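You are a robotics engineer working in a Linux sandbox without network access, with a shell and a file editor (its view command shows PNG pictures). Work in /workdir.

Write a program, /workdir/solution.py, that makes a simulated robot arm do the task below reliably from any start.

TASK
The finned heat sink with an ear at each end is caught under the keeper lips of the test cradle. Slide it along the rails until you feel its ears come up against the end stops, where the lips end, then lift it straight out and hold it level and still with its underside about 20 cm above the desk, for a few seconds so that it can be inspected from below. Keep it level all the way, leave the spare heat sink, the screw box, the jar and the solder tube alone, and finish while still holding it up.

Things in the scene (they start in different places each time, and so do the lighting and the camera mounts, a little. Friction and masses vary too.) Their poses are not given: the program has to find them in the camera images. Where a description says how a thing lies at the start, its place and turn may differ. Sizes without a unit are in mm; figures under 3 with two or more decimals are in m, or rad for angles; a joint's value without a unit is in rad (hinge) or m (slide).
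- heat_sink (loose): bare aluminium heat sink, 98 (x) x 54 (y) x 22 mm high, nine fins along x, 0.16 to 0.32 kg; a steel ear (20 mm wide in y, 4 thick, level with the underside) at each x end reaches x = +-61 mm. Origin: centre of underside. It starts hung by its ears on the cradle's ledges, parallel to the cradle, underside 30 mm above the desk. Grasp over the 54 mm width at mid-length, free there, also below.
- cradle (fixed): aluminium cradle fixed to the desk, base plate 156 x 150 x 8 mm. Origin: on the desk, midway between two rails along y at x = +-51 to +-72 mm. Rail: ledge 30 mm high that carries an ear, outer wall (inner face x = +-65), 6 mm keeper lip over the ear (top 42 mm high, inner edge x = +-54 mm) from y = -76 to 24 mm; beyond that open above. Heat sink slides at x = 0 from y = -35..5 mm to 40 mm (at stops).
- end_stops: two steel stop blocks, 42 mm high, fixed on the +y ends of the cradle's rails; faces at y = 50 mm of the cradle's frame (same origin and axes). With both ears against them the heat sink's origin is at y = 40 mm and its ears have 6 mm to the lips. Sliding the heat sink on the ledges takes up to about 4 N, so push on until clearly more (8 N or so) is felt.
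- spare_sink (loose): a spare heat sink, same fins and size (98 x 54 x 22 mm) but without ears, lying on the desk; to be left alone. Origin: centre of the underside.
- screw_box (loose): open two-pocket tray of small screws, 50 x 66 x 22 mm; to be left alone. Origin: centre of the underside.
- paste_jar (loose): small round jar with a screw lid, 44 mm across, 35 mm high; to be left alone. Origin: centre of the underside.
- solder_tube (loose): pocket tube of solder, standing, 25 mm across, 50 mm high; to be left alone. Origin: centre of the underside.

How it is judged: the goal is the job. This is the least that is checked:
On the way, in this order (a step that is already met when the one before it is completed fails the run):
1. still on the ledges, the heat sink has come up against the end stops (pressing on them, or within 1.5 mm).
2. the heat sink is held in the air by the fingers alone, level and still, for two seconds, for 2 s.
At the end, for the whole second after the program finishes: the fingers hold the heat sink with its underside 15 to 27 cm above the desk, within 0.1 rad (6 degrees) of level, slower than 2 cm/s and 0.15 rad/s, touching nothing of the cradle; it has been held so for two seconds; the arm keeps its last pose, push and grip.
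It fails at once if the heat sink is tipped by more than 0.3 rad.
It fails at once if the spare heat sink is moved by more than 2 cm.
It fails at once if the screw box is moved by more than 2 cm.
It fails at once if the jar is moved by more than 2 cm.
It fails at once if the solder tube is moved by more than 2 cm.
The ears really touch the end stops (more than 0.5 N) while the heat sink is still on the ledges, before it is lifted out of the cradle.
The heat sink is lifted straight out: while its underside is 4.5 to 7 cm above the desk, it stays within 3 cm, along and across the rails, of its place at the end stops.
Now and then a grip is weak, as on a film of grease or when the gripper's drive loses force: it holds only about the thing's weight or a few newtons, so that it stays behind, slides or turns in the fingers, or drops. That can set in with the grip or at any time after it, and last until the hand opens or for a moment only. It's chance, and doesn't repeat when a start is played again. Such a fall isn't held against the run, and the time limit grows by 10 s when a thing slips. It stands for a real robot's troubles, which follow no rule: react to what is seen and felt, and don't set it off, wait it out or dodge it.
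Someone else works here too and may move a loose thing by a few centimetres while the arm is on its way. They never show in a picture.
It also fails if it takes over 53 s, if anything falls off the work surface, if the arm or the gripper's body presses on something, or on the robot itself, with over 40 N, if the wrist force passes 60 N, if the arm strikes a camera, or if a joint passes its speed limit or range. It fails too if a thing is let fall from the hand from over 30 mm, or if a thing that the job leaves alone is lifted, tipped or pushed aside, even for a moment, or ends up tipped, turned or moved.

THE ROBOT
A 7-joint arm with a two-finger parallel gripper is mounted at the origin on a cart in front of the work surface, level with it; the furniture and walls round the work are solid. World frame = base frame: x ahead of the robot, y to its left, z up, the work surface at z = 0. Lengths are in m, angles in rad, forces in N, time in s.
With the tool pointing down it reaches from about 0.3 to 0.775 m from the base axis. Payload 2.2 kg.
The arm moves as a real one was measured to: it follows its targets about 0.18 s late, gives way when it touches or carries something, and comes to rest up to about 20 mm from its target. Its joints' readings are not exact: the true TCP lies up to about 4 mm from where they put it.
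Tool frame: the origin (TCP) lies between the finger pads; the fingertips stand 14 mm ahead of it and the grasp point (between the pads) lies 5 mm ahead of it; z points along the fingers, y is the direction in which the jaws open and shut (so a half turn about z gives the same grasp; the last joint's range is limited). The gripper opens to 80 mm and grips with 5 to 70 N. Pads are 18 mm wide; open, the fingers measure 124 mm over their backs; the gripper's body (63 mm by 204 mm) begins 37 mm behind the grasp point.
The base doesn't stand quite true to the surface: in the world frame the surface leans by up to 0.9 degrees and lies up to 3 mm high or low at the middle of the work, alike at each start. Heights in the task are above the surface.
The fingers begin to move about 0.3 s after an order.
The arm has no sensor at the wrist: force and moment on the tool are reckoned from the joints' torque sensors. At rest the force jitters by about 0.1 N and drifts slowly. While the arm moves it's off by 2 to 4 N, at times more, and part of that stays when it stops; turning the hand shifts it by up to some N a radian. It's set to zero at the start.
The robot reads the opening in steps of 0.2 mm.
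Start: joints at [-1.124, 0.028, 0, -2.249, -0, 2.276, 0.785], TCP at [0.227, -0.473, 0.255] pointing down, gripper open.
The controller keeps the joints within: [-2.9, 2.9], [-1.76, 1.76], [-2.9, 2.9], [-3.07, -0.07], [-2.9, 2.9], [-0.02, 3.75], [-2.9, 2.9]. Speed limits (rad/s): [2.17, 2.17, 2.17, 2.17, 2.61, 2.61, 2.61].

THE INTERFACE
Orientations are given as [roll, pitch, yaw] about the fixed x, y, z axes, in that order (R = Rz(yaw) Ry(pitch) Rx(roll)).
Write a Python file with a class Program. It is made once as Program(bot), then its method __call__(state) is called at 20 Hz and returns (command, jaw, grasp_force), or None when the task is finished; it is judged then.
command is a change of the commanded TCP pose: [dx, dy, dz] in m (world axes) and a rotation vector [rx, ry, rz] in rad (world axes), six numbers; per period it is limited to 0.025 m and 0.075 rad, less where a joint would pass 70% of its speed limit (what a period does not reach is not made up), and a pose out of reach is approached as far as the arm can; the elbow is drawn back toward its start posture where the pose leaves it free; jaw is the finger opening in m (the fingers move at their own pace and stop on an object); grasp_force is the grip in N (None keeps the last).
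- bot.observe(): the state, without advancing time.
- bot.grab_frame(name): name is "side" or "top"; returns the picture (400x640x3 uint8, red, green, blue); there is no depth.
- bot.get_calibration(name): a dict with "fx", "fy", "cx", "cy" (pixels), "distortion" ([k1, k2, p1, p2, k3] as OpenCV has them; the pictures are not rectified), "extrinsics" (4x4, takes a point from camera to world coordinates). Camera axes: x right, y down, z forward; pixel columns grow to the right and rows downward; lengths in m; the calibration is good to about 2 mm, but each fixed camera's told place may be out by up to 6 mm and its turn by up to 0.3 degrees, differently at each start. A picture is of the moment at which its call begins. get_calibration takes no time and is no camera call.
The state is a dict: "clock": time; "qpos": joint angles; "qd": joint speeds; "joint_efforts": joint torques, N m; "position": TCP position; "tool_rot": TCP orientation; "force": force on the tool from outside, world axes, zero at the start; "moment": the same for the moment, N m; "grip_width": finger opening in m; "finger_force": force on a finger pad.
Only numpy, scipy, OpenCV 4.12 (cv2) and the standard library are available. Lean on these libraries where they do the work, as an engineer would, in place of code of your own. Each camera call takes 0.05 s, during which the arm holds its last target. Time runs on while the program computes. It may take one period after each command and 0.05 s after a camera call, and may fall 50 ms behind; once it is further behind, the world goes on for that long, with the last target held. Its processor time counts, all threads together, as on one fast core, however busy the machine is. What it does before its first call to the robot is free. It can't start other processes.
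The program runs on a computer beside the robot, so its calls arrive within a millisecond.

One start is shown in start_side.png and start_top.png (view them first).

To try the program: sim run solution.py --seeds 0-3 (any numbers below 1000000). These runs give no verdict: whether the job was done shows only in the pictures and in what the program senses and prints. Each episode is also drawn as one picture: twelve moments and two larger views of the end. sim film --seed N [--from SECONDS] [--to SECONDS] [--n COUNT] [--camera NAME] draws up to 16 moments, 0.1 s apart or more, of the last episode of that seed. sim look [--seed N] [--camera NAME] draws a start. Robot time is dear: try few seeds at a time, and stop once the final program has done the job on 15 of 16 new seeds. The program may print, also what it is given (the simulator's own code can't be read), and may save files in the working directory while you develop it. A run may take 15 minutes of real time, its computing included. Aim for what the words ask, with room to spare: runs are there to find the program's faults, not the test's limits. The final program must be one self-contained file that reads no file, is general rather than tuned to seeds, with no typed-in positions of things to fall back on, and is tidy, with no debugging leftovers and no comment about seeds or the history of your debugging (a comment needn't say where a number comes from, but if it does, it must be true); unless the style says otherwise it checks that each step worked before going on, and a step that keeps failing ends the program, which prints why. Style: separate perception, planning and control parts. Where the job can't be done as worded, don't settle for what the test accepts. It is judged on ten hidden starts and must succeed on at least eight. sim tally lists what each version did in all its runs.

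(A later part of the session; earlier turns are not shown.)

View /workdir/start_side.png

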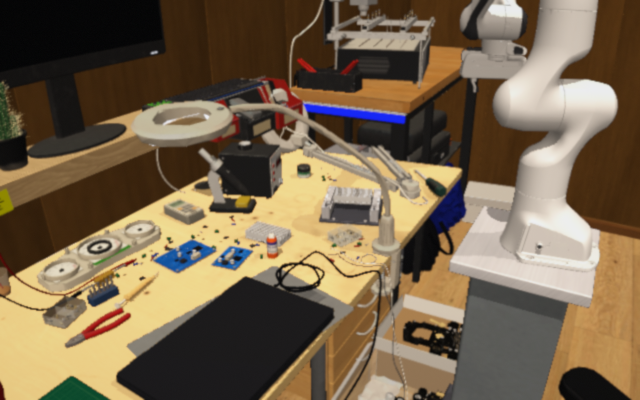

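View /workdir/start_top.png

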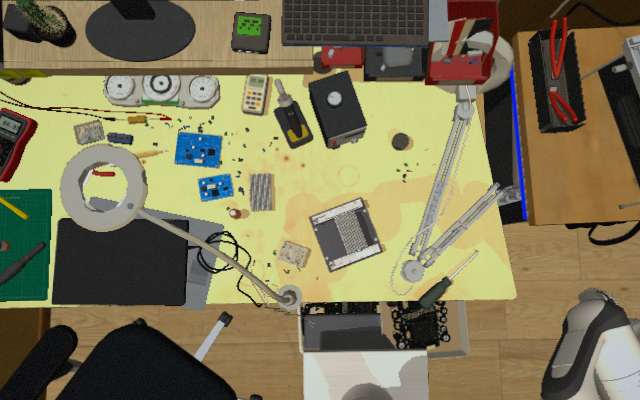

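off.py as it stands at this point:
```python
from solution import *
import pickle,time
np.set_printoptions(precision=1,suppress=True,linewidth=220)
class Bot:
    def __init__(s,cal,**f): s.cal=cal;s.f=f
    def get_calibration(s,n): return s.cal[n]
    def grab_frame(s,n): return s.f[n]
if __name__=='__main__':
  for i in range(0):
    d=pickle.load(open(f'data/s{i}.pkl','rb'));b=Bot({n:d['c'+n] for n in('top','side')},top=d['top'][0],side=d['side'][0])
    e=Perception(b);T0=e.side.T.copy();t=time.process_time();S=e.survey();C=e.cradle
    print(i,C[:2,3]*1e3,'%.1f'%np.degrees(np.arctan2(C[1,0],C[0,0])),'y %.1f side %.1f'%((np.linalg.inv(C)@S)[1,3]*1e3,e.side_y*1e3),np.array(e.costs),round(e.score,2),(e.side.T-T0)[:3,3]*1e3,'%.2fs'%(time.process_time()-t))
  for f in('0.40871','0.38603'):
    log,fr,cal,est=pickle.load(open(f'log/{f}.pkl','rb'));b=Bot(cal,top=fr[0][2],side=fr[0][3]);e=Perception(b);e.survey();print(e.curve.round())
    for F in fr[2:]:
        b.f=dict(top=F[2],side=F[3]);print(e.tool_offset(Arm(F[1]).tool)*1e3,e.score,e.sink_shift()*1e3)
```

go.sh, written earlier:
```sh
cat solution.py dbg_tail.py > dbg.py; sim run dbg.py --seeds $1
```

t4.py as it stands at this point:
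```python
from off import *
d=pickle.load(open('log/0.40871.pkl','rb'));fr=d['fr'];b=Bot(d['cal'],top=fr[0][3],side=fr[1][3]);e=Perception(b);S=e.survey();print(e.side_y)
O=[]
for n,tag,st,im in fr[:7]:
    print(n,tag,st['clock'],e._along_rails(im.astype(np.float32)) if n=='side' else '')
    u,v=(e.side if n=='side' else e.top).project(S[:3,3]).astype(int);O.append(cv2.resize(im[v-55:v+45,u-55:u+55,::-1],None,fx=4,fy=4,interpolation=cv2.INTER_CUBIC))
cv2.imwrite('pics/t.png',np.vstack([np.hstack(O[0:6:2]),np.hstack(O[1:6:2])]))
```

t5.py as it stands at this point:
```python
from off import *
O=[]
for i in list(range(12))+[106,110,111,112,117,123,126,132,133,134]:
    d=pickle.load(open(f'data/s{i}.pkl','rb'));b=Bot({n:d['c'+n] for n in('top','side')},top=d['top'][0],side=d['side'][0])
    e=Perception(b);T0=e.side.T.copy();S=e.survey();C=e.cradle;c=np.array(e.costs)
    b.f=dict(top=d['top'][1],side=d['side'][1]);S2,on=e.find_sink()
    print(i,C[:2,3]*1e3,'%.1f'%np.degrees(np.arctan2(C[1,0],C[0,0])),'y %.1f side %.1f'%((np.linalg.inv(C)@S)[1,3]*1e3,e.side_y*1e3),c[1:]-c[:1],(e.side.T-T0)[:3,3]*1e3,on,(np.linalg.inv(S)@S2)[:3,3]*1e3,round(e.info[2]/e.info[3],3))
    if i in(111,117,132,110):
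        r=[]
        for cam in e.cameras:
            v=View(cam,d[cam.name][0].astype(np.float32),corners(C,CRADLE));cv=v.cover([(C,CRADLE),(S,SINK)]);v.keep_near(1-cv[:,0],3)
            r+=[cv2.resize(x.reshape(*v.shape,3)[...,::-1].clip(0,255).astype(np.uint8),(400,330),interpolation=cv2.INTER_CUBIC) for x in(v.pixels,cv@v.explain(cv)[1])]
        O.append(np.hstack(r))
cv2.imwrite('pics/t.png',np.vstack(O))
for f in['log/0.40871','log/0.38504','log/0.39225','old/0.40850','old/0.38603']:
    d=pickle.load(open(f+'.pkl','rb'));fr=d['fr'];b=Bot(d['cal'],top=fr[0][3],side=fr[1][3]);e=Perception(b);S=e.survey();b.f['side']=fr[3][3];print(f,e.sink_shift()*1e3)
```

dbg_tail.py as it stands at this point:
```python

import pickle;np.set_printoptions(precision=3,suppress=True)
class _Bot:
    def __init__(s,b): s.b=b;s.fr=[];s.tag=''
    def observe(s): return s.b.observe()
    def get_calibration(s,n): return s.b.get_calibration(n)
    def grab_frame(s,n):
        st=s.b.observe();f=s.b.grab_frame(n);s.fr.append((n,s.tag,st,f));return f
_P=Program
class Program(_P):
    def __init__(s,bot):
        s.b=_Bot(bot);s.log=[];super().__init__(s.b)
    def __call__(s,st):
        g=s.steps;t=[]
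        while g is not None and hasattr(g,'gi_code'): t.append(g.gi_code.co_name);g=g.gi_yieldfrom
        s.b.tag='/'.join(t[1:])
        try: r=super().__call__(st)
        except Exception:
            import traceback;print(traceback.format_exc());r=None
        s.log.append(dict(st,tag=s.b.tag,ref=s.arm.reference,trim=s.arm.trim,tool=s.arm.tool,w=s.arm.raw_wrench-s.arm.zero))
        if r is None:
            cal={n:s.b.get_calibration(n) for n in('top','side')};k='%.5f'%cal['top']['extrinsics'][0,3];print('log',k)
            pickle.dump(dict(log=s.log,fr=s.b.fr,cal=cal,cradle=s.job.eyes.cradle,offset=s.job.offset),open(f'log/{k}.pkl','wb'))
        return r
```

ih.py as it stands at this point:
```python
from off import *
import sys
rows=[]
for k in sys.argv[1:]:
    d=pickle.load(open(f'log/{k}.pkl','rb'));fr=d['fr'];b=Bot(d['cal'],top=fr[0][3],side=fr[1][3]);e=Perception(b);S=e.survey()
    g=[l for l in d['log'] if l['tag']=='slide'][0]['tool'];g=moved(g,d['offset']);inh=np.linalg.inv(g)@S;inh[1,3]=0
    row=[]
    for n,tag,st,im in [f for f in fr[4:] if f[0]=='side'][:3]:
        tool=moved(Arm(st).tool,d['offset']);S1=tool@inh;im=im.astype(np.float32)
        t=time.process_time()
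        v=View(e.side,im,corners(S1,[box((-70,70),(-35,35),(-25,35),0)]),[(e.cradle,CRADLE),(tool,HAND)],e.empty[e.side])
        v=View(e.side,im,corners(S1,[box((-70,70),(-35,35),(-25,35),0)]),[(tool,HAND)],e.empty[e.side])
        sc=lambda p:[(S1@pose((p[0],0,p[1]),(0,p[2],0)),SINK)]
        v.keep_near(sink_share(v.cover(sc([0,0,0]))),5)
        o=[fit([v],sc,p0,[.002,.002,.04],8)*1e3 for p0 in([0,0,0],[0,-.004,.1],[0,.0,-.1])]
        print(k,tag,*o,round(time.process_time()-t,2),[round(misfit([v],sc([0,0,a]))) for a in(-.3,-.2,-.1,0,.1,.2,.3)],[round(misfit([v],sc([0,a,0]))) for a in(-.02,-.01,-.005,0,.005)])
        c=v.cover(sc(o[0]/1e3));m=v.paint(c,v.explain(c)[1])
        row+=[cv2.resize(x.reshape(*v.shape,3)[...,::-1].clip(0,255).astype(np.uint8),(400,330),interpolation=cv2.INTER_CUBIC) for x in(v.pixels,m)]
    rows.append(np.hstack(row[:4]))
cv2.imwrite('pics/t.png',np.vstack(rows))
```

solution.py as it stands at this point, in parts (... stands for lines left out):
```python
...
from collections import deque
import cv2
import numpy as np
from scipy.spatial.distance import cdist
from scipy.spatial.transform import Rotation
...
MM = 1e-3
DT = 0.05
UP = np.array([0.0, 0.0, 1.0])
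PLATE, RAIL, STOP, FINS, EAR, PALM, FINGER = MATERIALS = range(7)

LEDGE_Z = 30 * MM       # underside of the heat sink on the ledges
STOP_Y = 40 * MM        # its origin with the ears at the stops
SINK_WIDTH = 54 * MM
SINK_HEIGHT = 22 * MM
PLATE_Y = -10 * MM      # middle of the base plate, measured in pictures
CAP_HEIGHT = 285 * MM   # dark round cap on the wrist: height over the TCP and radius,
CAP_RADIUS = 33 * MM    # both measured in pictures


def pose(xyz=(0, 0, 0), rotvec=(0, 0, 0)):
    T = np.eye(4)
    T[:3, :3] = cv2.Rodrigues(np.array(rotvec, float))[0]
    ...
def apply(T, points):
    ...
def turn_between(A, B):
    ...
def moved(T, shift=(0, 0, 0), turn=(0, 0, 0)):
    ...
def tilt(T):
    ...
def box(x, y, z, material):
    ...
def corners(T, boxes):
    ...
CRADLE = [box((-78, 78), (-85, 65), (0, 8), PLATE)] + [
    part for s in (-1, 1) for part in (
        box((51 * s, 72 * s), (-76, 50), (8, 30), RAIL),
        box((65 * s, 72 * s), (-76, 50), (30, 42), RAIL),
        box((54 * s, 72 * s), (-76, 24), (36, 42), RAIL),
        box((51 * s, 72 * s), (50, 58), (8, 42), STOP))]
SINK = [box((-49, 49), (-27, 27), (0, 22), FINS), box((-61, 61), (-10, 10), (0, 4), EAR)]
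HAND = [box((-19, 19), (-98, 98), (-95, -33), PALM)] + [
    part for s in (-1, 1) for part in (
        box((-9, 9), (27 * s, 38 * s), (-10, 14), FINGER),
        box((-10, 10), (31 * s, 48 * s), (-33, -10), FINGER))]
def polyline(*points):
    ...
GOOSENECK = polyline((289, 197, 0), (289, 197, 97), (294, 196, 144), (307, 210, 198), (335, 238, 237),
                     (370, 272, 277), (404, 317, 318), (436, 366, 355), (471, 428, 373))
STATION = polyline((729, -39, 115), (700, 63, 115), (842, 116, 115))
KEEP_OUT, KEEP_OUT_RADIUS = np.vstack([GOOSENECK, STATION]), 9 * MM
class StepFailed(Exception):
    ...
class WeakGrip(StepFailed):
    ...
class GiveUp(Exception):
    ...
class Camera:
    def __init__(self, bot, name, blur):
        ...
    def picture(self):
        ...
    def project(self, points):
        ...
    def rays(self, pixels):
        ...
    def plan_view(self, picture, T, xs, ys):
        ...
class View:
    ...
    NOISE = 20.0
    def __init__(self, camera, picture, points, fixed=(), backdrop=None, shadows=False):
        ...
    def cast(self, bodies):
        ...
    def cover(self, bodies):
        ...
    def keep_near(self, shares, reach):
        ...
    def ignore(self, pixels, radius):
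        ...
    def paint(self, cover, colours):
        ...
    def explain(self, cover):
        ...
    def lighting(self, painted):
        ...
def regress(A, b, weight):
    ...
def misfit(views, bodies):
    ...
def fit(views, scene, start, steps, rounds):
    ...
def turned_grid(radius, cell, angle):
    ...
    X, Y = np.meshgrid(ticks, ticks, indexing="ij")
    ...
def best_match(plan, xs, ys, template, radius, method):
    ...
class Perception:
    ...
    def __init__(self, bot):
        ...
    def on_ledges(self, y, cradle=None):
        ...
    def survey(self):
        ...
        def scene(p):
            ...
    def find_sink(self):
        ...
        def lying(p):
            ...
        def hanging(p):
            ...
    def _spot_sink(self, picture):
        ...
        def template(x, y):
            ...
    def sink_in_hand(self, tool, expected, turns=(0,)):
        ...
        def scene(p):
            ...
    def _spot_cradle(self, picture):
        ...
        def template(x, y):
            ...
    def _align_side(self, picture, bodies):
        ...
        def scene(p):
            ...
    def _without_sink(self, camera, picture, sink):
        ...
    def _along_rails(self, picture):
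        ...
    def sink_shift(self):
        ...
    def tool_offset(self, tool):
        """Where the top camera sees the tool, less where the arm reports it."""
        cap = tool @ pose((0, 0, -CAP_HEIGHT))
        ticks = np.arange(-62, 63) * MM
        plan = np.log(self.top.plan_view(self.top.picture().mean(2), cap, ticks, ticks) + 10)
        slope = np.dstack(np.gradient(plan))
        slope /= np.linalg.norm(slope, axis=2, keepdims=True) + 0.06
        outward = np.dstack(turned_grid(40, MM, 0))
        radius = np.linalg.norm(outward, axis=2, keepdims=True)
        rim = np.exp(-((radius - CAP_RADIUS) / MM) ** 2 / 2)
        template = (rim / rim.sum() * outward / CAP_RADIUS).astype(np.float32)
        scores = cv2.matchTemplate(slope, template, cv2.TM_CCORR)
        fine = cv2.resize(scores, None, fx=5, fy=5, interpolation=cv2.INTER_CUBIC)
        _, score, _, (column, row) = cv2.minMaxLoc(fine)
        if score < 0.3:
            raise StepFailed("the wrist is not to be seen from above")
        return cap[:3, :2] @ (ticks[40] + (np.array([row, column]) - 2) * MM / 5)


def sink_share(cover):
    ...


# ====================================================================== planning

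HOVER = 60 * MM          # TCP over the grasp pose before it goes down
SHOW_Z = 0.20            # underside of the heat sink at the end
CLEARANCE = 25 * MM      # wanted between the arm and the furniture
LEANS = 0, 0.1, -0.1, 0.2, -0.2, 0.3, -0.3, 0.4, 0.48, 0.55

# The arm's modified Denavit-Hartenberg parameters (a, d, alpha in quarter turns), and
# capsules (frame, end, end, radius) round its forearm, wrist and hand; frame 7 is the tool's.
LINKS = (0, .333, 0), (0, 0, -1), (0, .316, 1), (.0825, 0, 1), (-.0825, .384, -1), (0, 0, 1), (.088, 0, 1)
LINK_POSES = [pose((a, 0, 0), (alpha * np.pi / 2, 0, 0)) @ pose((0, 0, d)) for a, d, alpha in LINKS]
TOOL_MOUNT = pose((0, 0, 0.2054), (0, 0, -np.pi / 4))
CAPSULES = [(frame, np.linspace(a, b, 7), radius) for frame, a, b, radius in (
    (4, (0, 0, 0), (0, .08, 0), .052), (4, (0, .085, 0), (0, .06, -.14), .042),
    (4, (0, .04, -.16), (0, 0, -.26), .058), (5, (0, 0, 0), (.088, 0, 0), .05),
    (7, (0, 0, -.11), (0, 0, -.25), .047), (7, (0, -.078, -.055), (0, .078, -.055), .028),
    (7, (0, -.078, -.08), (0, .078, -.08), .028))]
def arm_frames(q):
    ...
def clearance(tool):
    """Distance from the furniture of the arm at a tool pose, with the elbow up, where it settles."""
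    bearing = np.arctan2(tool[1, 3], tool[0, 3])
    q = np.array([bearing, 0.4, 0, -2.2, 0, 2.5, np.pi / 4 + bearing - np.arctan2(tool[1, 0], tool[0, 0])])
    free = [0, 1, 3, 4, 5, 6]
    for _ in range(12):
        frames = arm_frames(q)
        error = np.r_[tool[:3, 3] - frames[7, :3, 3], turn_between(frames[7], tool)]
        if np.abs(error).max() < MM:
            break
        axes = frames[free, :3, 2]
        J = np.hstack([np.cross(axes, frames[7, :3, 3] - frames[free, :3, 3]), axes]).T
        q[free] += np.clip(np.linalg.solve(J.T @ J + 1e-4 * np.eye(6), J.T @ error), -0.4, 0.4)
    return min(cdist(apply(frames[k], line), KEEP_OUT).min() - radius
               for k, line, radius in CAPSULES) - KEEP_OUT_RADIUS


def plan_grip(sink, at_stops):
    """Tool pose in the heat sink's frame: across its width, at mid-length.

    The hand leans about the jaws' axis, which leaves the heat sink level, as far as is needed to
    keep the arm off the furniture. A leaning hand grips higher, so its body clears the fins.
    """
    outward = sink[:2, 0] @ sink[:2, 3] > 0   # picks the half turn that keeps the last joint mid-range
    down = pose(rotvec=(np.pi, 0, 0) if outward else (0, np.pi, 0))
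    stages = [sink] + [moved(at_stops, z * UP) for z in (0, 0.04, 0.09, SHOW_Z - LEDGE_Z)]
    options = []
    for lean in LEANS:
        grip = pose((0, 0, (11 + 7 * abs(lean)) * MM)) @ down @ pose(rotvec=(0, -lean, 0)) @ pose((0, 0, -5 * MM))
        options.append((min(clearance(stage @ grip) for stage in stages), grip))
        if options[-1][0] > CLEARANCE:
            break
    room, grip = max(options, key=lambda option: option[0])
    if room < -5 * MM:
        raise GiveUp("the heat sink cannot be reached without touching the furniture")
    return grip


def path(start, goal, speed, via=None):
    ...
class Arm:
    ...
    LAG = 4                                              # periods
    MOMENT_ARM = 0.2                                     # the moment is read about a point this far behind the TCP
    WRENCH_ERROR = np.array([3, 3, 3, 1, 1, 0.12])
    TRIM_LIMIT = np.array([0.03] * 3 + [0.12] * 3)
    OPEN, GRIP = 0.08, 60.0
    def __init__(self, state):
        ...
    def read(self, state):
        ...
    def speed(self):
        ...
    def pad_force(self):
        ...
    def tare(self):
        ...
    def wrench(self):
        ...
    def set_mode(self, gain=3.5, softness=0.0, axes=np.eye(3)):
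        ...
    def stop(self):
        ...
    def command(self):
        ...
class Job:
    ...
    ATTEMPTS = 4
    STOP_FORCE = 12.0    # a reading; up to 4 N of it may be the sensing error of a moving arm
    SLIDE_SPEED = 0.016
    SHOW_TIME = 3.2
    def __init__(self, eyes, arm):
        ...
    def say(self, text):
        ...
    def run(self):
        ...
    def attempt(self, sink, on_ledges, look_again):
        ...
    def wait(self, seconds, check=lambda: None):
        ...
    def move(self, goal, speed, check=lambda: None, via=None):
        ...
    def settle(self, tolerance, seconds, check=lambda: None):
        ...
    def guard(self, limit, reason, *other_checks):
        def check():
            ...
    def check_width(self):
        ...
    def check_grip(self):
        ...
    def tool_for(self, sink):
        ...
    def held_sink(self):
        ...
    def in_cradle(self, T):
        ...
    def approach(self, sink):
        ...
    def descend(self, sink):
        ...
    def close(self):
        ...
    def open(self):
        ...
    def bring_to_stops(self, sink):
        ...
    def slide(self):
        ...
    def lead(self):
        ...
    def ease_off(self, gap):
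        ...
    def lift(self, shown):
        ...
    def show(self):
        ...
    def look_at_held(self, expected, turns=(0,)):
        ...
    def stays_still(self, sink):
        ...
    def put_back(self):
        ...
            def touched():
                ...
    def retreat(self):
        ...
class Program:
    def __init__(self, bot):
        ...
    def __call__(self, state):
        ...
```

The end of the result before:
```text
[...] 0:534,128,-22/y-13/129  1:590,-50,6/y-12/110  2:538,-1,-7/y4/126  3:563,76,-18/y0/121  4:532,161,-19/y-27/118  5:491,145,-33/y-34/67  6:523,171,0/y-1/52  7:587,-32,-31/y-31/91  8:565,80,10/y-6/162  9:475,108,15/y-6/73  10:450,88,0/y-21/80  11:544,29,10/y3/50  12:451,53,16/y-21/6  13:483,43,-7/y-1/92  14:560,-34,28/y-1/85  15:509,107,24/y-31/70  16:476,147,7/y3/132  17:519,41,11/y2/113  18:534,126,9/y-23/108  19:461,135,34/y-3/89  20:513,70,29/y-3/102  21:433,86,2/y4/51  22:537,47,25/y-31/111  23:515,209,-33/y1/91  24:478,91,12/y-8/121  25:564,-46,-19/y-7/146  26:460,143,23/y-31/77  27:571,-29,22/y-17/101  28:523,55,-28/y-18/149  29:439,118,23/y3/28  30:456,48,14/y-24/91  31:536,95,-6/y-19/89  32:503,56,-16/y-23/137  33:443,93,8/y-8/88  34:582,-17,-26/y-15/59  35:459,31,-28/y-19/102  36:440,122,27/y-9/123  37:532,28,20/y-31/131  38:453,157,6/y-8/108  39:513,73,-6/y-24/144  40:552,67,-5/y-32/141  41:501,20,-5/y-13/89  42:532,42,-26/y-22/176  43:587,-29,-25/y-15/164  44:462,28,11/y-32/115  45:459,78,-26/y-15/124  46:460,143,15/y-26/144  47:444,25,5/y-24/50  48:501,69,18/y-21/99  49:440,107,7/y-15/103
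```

```bash
cd /workdir; python3 - <<'E'
s=open('solution.py').read()
a="        return cap[:3, :2] @ (ticks[40] + (np.array([row, column]) - 2) * MM / 5)\n"
assert a in s
s=s.replace(a,'''        offset = cap[:3, :2] @ (ticks[40] + (np.array([row, column]) - 2) * MM / 5)
        sight = cap[:3, 3] - self.top.T[:3, 3]
        return offset - sight * offset[2] / sight[2]
''')
open('solution.py','w').write(s)
E
cat > t7.py <<'E'
from off import *
import solution as so
log,fr,cal,est=pickle.load(open('old/0.38603.pkl','rb')) if 0 else (0,0,0,0)
for h in(273,277,281,285):
  for r in(33,33.5):
    so.CAP_HEIGHT=h*MM;so.CAP_RADIUS=r*MM;o=[]
    for f in['old/0.40871','log/0.40871','log/0.38504','log/0.39225']:
        d=pickle.load(open(f+'.pkl','rb'));F=d['fr'][2];e=Perception(Bot(d['cal'],top=F[3]));o.append(e.tool_offset(Arm(F[2]).tool)[:2]*1e3)
    print(h,r,*o)
E
python3 t7.py
```

```text
273 33 [ 4.9 -1.8] [ 5.4 -3.1] [ 2.2 -4.6] [ 3.7 -0.2]
273 33.5 [ 4.9 -1.8] [ 5.5 -3.2] [ 3.4 -4.5] [4.1 0. ]
277 33 [ 4.4 -1.8] [ 4.5 -2.7] [ 0.3 -3.5] [ 1.1 -1.3]
277 33.5 [ 4.5 -1.7] [ 4.5 -2.7] [ 1.1 -3.8] [ 1.6 -1.1]
281 33 [ 4.3 -1.8] [ 3.4 -2.2] [-1.2 -2.6] [-1.4 -2.1]
281 33.5 [ 4.3 -1.6] [ 3.6 -2.3] [-0.5 -2.9] [-1.1 -2. ]
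285 33 [ 4.3 -1.8] [ 2.2 -1.7] [-3.4 -1.9] [-3.9 -3.2]
285 33.5 [ 4.2 -1.5] [ 2.6 -1.8] [-2.5 -2.1] [-3.5 -3. ]
```

```bash
cd /workdir; sed -i 's/^CAP_HEIGHT = 285/CAP_HEIGHT = 278/' solution.py
python3 - <<'E'
t=open('dbg_tail.py').read().replace("        if r is None:\n","        if r is None or (st['clock']>51 and not hasattr(s,'sv')):\n            s.sv=1\n");open('dbg_tail.py','w').write(t)
E
mv log/* old/; sh go.sh 111,5,117,219,132,134 | grep -v 's     \['
```

```text
seed 111: ran (22.99 s, 0.49 s of it while the program computed)
  peaks (forces smoothed over 0.04 s; joint_speed as a share of its limit): {'wrist_N': 13.6, 'joint_speed': 0.41}
  printed:
      0.0 s  heat sink found on the ledges; the hand will lean by 0.55 rad
      3.9 s     offset [ 3.258 -6.874  0.   ]
     13.7 s  felt 12 N at y = 35.7 mm, -3 mm off centre
     18.3 s  seen 201 mm up, 0.006 rad off level, 1.4 mm low in the fingers
     21.6 s  done: holding the heat sink up
    log 0.41502
seed 5: ran (24.17 s, 0.57 s of it while the program computed)
  peaks (forces smoothed over 0.04 s; joint_speed as a share of its limit): {'wrist_N': 15.75, 'joint_speed': 0.4}
  printed:
      0.0 s  heat sink found on the ledges; the hand will lean by 0.48 rad
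      4.5 s     offset [ 0.199 -3.372  0.   ]
     14.5 s  felt 13 N at y = 36.1 mm, -7 mm off centre
     19.5 s  seen 201 mm up, 0.025 rad off level, -0.5 mm low in the fingers
     22.8 s  done: holding the heat sink up
    log 0.38504
seed 117: ran (26.02 s, 0.78 s of it while the program computed)
  peaks (forces smoothed over 0.04 s; joint_speed as a share of its limit): {'wrist_N': 12.54, 'joint_speed': 0.38}
  printed:
      0.0 s  heat sink found on the ledges; the hand will lean by 0.00 rad
      4.4 s     offset [-2.298  0.8    0.   ]
      8.4 s  the grip is weak (15 N): gripping anew
     16.5 s  felt 13 N at y = 37.3 mm, 30 mm off centre
     21.4 s  seen 202 mm up, 0.028 rad off level, 0.6 mm low in the fingers
     24.7 s  done: holding the heat sink up
    log 0.41600
seed 219: ran (1.93 s, 0.53 s of it while the program computed)
  peaks (forces smoothed over 0.04 s; joint_speed as a share of its limit): {'wrist_N': 0.06, 'joint_speed': 0.0}
  printed:
      0.0 s  giving up: the heat sink cannot be reached without touching the furniture
    log 0.41205
seed 132: ran (23.38 s, 0.53 s of it while the program computed)
  peaks (forces smoothed over 0.04 s; joint_speed as a share of its limit): {'wrist_N': 12.89, 'joint_speed': 0.34}
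  printed:
      0.0 s  heat sink found on the ledges; the hand will lean by 0.00 rad
      4.1 s     offset [ 4.251 -7.277  0.   ]
     13.5 s  felt 13 N at y = 37.8 mm, 20 mm off centre
     18.7 s  seen 203 mm up, 0.013 rad off level, -3.1 mm low in the fingers
     22.0 s  done: holding the heat sink up
    log 0.40561
seed 134: ran (22.86 s, 0.46 s of it while the program computed)
  peaks (forces smoothed over 0.04 s; joint_speed as a share of its limit): {'wrist_N': 13.53, 'joint_speed': 0.36}
  printed:
      0.0 s  heat sink found on the ledges; the hand will lean by 0.00 rad
      3.9 s     offset [-0.581 -9.308  0.   ]
     13.0 s  felt 13 N at y = 38.2 mm, 10 mm off centre
     18.2 s  seen 201 mm up, 0.015 rad off level, -1.3 mm low in the fingers
     21.5 s  done: holding the heat sink up
    log 0.41289
seed 5 drawn, picture: /workdir/pics/film_38_5.png
seed 111 drawn, picture: /workdir/pics/film_38_111.png
seed 117 drawn, picture: /workdir/pics/film_38_117.png
seed 132 drawn, picture: /workdir/pics/film_38_132.png
seed 134 drawn, picture: /workdir/pics/film_38_134.png
6 run
```

```bash
cd /workdir; cat > t8.py <<'E'
from off import *
import re,cl,subprocess
L=[(461,135,34),(460,143,23),(439,118,23),(440,122,27),(453,157,6),(460,143,15),(476,147,7),(440,107,7),(433,86,2),(475,108,15),(419,88,11),(430,130,35),(500,190,35)]
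leans=np.array([-.8,-.7,-.6,-.5,-.4,-.2,0,.3,.55,.65,.75,.85]);print(leans*100)
for x,y,a in L:
    C=pose((x*MM,y*MM,0),(0,0,np.radians(a)));o=[];w=[]
    for lean in leans:
        g=pose((0,0,(11+7*abs(lean))*MM))@pose(rotvec=(np.pi,0,0))@pose(rotvec=(0,-lean,0))@pose((0,0,-5*MM))
        c=[clearance(C@pose((0,.04,z))@g) for z in(.03,.07,.12,.2)];o.append(min(c));w.append(np.argmin(c))
        if lean in(-.6,.55): q=cl.ik(C@pose((0,.04,.03))@g);w.append((int(cl.clr(q).argmin()),round(float(q[3]),2),round(float(q[5]),2)))
    print((x,y,a),np.array(o)*1e3,*w)
E
python3 t8.py
```

View /workdir/pics/film_38_111.png

```text
[-80. -70. -60. -50. -40. -20.   0.  30.  55.  65.  75.  85.]
(461, 135, 34) [  0.6   1.9   3.5   5.9   6.8 -55.4 -30.7 -30.  -14.2  -6.3  -0.9   3.6] 2 2 2 (6, -2.68, 3.82) 2 3 0 0 0 1 (1, -2.06, 2.06) 1 0 0
(460, 143, 23) [ -7.2  -5.6  -4.6  -3.9 -13.  -33.1 -38.6 -25.7   1.8  12.4  19.5  26.2] 3 3 3 (0, -2.67, 3.82) 0 0 0 0 0 1 (1, -2.01, 2.04) 0 0 0
(439, 118, 23) [ -7.9  -5.6  -2.8   0.5   4.2   9.  -19.2 -21.1   0.6  10.5  20.8  27.4] 2 2 2 (6, -2.74, 3.89) 2 2 3 0 0 0 (0, -2.12, 2.09) 1 0 0
(440, 122, 27) [-10.3  -8.4  -5.8  -2.6   0.5   5.9 -20.  -26.1  -8.1  -0.2   9.5  15. ] 2 2 2 (6, -2.74, 3.88) 2 2 3 0 0 0 (0, -2.12, 2.09) 1 0 0
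(453, 157, 6) [-31.4 -30.6 -29.9 -31.  -48.8  -6.3 -48.5 -19.6  21.5  35.8  47.6  58.2] 0 0 0 (3, -2.6, 3.76) 0 1 0 0 0 1 (1, -1.98, 2.04) 0 0 0
(460, 143, 15) [-11.3  -8.5 -10.  -18.1 -29.6  -8.4 -39.9 -17.3  17.5  29.7  38.8  47.2] 3 3 0 (0, -2.65, 3.8) 0 0 0 0 0 1 (1, -1.99, 2.03) 0 0 0
(476, 147, 7) [-23.5 -30.5 -37.6 -46.9 -57.9 -15.3 -36.7   3.4  41.6  53.7  64.9  74.4] 0 0 0 (0, -2.56, 3.74) 0 0 0 0 0 0 (1, -1.91, 2.0) 0 0 0
(440, 107, 7) [  7.6  11.    3.6  -5.5 -18.8  29.  -17.3   1.9  38.1  54.7  67.   73. ] 3 3 0 (0, -2.71, 3.85) 0 0 3 0 0 0 (0, -2.09, 2.08) 1 0 3
(433, 86, 2) [ 19.2  12.6   3.9  -6.  -20.   45.   -4.   18.4  54.2  71.8  84.1  87.7] 2 0 0 (0, -2.73, 3.86) 0 0 3 0 0 0 (0, -2.13, 2.1) 0 3 3
(475, 108, 15) [  0.2  -7.6 -13.4 -19.8 -27.8  -9.1 -12.   15.6  49.4  59.9  68.6  76. ] 0 0 0 (0, -2.65, 3.8) 0 0 0 0 0 0 (1, -1.98, 2.02) 0 0 0
(419, 88, 11) [ -2.4   1.    4.7   8.   14.2 -27.2  -0.9   1.8  25.8  39.5  54.3  57.3] 2 2 2 (6, -2.8, 3.93) 2 2 0 0 0 0 (0, -2.2, 2.13) 0 3 3
(430, 130, 35) [-18.4 -18.7 -17.8 -16.8 -15.2  -9.9 -14.1 -35.7 -34.2 -29.8 -21.9 -16.5] 1 2 2 (6, -2.76, 3.89) 2 2 2 0 0 0 (0, -2.17, 2.12) 1 1 0
(500, 190, 35) [-16.6 -23.4 -26.7 -29.1 -22.  -51.2 -49.  -35.1 -18.  -11.9  -8.4  -6.4] 0 0 0 (0, -2.52, 3.71) 0 0 0 0 1 0 (1, -1.82, 1.95) 0 0 0
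```

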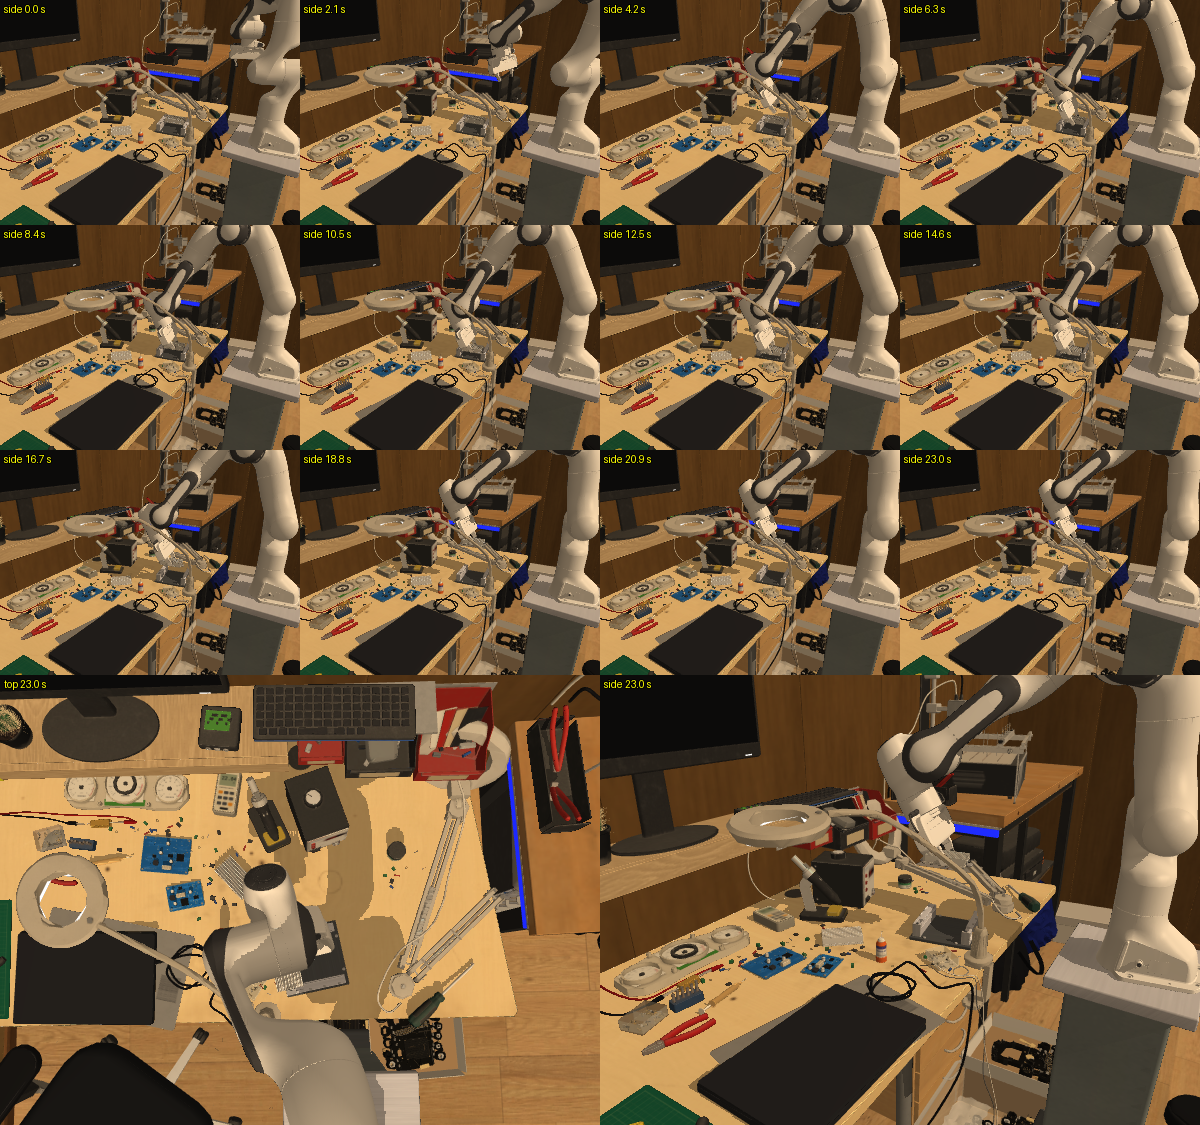

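```bash
cd /workdir; python3 - <<'E'
s=open('solution.py').read()
def rep(a,b):
    global s
    assert s.count(a)==1,a
    s=s.replace(a,b)
rep("LEANS = 0, 0.1, -0.1, 0.2, -0.2, 0.3, -0.3, 0.4, 0.48, 0.55\n","""LEANS = 0, 0.1, -0.1, 0.2, -0.2, 0.3, -0.3, 0.4, 0.48, 0.55, 0.65, 0.75
STEEP = 0.55             # leaning further brings the hand's body near the fins, so less clearance will do
""")
rep('''    """Distance from the furniture of the arm at a tool pose, with the elbow up, where it settles."""''','''    """Distance from the furniture of the arm at a tool pose, with the elbow up, where it settles.

    A nearly straight wrist counts as little room too, because the forearm may then swing round.
    """''')
rep('''    return min(cdist(apply(frames[k], line), KEEP_OUT).min() - radius
               for k, line, radius in CAPSULES) - KEEP_OUT_RADIUS
''','''    gaps = [cdist(apply(frames[k], line), KEEP_OUT).min() - radius for k, line, radius in CAPSULES]
    return min(min(gaps) - KEEP_OUT_RADIUS, 0.2 * (2.95 - q[5]))
''')
rep("if options[-1][0] > CLEARANCE:","if options[-1][0] > (CLEARANCE if lean < STEEP else 0.4 * CLEARANCE):")
open('solution.py','w').write(s)
E
cat > inj.py <<'E'

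_lift=Job.lift
def lift(self,shown):
    if hasattr(self,'did'): return (yield from _lift(self,shown))
    self.did=1;arm=self.arm;C=self.eyes.cradle[:3,:3];k='%.5f'%self.eyes.top.T[0,3]
    mode={'0.40996':'lips','0.41070':'tilt','0.39281':'weak','0.40983':'skew'}[k]
    if mode=='weak':
        yield from _lift(self,shown);raise WeakGrip('injected')
    arm.set_mode();yield from self.move(moved(arm.reference,24*MM*UP),.028)
    d,t={'lips':((0,-.02,0),0),'tilt':((.006,0,0),0),'skew':((.003,-.008,0),.3)}[mode]
    yield from self.move(moved(arm.reference,C@d,(0,0,t)),.03);yield from self.wait(.4)
    yield from self.open();raise StepFailed('injected drop '+mode)
Job.lift=lift
E
cat solution.py inj.py dbg_tail.py > dbg2.py; sim run dbg2.py --seeds 3,4,6,7 | grep -v 's     \['; sh go.sh 219,236 | grep -v 's     \['
```

```text
seed 3: ran (37.5 s, 0.65 s of it while the program computed)
  peaks (forces smoothed over 0.04 s; joint_speed as a share of its limit): {'wrist_N': 12.63, 'joint_speed': 0.36}
  printed:
      0.0 s  heat sink found on the ledges; the hand will lean by 0.00 rad
      3.8 s     offset [ 1.069 -6.527  0.   ]
     13.3 s  felt 13 N at y = 38.7 mm, 4 mm off centre
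     17.5 s  injected drop lips
     21.0 s  heat sink found off the ledges; the hand will lean by 0.00 rad
     24.9 s     offset [ 1.147 -6.313  0.   ]
     32.9 s  seen 202 mm up, 0.000 rad off level, -1.9 mm low in the fingers
     36.1 s  done: holding the heat sink up
    log 0.40996
seed 4: ran (35.77 s, 0.92 s of it while the program computed)
  peaks (forces smoothed over 0.04 s; joint_speed as a share of its limit): {'wrist_N': 12.83, 'joint_speed': 0.36}
  printed:
      0.0 s  heat sink found on the ledges; the hand will lean by 0.00 rad
      4.0 s     offset [-5.209 -0.296  0.   ]
     12.6 s  felt 13 N at y = 38.5 mm, 1 mm off centre
     16.1 s  injected drop tilt
     19.6 s  heat sink found off the ledges; the hand will lean by 0.00 rad
     23.6 s     offset [-4.679 -0.703  0.   ]
     31.1 s  seen 203 mm up, 0.061 rad off level, -0.8 mm low in the fingers
     34.4 s  done: holding the heat sink up
    log 0.41070
seed 6: ran (47.44 s, 0.74 s of it while the program computed)
  peaks (forces smoothed over 0.04 s; joint_speed as a share of its limit): {'wrist_N': 12.46, 'joint_speed': 0.38}
  printed:
      0.0 s  heat sink found on the ledges; the hand will lean by 0.00 rad
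      4.1 s     offset [ 0.83  -3.964  0.   ]
     12.9 s  felt 13 N at y = 38.7 mm, -15 mm off centre
     16.9 s  injected
     26.2 s  heat sink found on the ledges; the hand will lean by 0.00 rad
     30.3 s     offset [ 0.671 -3.735  0.   ]
     36.4 s  felt 12 N at y = 39.0 mm, 14 mm off centre
     41.5 s  seen 201 mm up, 0.081 rad off level, -1.1 mm low in the fingers
     42.8 s  seen 203 mm up, 0.006 rad off level, -0.6 mm low in the fingers
     46.1 s  done: holding the heat sink up
    log 0.39281
seed 7: ran (36.59 s, 0.64 s of it while the program computed)
  peaks (forces smoothed over 0.04 s; joint_speed as a share of its limit): {'wrist_N': 13.68, 'joint_speed': 0.39}
  printed:
      0.0 s  heat sink found on the ledges; the hand will lean by 0.00 rad
      4.1 s     offset [ 0.751 -2.785  0.   ]
     12.3 s  felt 13 N at y = 37.0 mm, 9 mm off centre
     16.0 s  injected drop skew
     19.8 s  heat sink found off the ledges; the hand will lean by 0.00 rad
     24.0 s     offset [ 0.649 -2.588  0.   ]
     31.9 s  seen 202 mm up, 0.015 rad off level, -1.0 mm low in the fingers
     35.2 s  done: holding the heat sink up
    log 0.40983
seed 3 drawn, picture: /workdir/pics/film_42_3.png
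seed 4 drawn, picture: /workdir/pics/film_42_4.png
seed 6 drawn, picture: /workdir/pics/film_42_6.png
seed 7 drawn, picture: /workdir/pics/film_42_7.png
4 run
seed 219: ran (1.87 s, 0.47 s of it while the program computed)
  peaks (forces smoothed over 0.04 s; joint_speed as a share of its limit): {'wrist_N': 0.06, 'joint_speed': 0.0}
  printed:
      0.0 s  giving up: the heat sink cannot be reached without touching the furniture
    log 0.41205
seed 236: ran (21.02 s, 0.42 s of it while the program computed)
  peaks (forces smoothed over 0.04 s; joint_speed as a share of its limit): {'wrist_N': 10.43, 'joint_speed': 0.45}
  printed:
      0.0 s  heat sink found on the ledges; the hand will lean by 0.75 rad
      4.1 s     offset [ 5.186 -2.253  0.   ]
     11.8 s  felt 12 N at y = 35.7 mm, 6 mm off centre
     16.4 s  seen 203 mm up, 0.016 rad off level, -0.9 mm low in the fingers
     19.7 s  done: holding the heat sink up
    log 0.40385
seed 236 drawn, picture: /workdir/pics/film_44_236.png
2 run
```

```bash
cd /workdir; cat > ih.py <<'E'
from off import *
import sys,glob,solution as so
rows=[];np.set_printoptions(precision=0)
for k in sorted(glob.glob('log/*.pkl')):
    d=pickle.load(open(k,'rb'));fr=d['fr'];F=[f for f in fr if 'show' in f[1]]
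    if not F: continue
    b=Bot(d['cal'],top=fr[0][3],side=fr[1][3]);e=Perception(b);S=e.survey();grip=plan_grip(S,e.on_ledges(STOP_Y))
    for n,tag,st,im in F[:1]:
        b.f['side']=im;tool=moved(Arm(st).tool,d['offset']);S1=tool@np.linalg.inv(grip);im=im.astype(np.float32)
        R=e.sink_in_hand(tool,S1,np.linspace(-.3,.3,7));r=np.linalg.inv(S1)@R
        v=View(e.side,im,corners(S1,[box((-70,70),(-35,35),(-25,35),0)]),[(tool,HAND)],e.empty[e.side])
        sc=lambda p:[(S1@pose((p[0],0,p[1]),(0,p[2],0)),SINK)]
        v.keep_near(sink_share(v.cover(sc([0,-.002,0]))),6);v.ignore(e.side.project(GOOSENECK),5)
        cs=np.array([misfit([v],sc([*fit([v],lambda p:sc([*p,a]),(0,0),(.002,.002),5),a])) for a in(-.2,-.1,-.05,0,.05,.1,.2)])
        print(k,'%.0f deg'%np.degrees(np.arctan2(S[1,0],S[0,0])),r[:3,3]*1e3,'%.3f'%r[0,2],cs-cs[3],round(cs[3]))
        c=v.cover([(R,SINK)]);m=v.paint(c,v.explain(c)[1])*(.5+.5*v.mask[:,None])
        rows.append(np.hstack([cv2.putText(cv2.resize(x.reshape(*v.shape,3)[...,::-1].clip(0,255).astype(np.uint8),(320,260),interpolation=cv2.INTER_CUBIC),k[4:11],(2,15),0,.5,(0,255,0)) for x in(v.pixels,m)]))
rows=rows[:12]
while len(rows)%3:rows.append(rows[0]*0)
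cv2.imwrite('pics/t.png',np.vstack([np.hstack(rows[i:i+3]) for i in range(0,len(rows),3)]))
E
OMP_NUM_THREADS=1 python3 ih.py; python3 - <<'E'
import sys;sys.path.insert(0,'/workdir')
from off import *
d=pickle.load(open('log/0.41205.pkl','rb'));C=d['cradle'];print(C[:3,3]*1e3,np.degrees(np.arctan2(C[1,0],C[0,0])))
for lean in(.55,.75,.85):
  for dx in(0,.01,.02):
    g=pose((dx,0,(11+7*abs(lean))*MM))@pose(rotvec=(np.pi,0,0))@pose(rotvec=(0,-lean,0))@pose((0,0,-5*MM))
    print(lean,dx,np.array([clearance(C@pose((0,.04,z))@g) for z in(.03,.07,.12,.2)])*1e3)
E
```

View /workdir/pics/t.png

```text
log/0.38504.pkl -33 deg [6. 0. 1.] 0.026 [286. 214.  69.   0.  10. 105. 268.] 425
log/0.39281.pkl -9 deg [-2.  0.  1.] 0.079 [55.  8.  1.  0. -2.  2. 78.] 134
log/0.40385.pkl 27 deg [-1. -0.  1.] -0.013 [238. 105.  13.   0.  27.  91. 196.] 184
log/0.40561.pkl 26 deg [-1.  0.  4.] 0.107 [257. 139.  93.   0. -36. -80.  -7.] 168
log/0.40983.pkl -19 deg [3. 0. 1.] 0.013 [145.  63.  28.   0.  10.  47. 149.] 192
log/0.40996.pkl 6 deg [-0.  0.  2.] -0.001 [ 95.  40.  13.   0.  14.  50. 105.] 49
log/0.41070.pkl -29 deg [4. 0. 1.] -0.060 [ 21.  -7. -12.   0.  19.  37.  72.] 128
log/0.41289.pkl 19 deg [-0.  0.  1.] -0.016 [ 89.  35.   6.   0.  30.  58. 109.] 39
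log/0.41502.pkl 11 deg [ 2.  0. -1.] 0.008 [ 62.   7.   6.   0.  15.  52. 194.] 180
log/0.41600.pkl -10 deg [-0.  0. -1.] 0.029 [ 60.  31.  20.   0.  -2.  25. 130.] 153
[458.9 145.1   0. ] 33.856116467691464
0.55 0 [-16.6 -21.1  -3.3  13.4]
0.55 0.01 [-14.7 -18.   -4.   18.8]
0.55 0.02 [-13.3 -14.2  -4.   23.8]
0.75 0 [-8.  -4.9 -4.6 21.3]
0.75 0.01 [-5.8 -3.  -1.6 26.9]
0.75 0.02 [-3.1 -0.7  1.7 32.8]
0.85 0 [-3.4 -0.6  1.8 25.1]
0.85 0.01 [-1.9  1.6  6.2 28.6]
0.85 0.02 [-0.   3.4 10.2 30.5]
```

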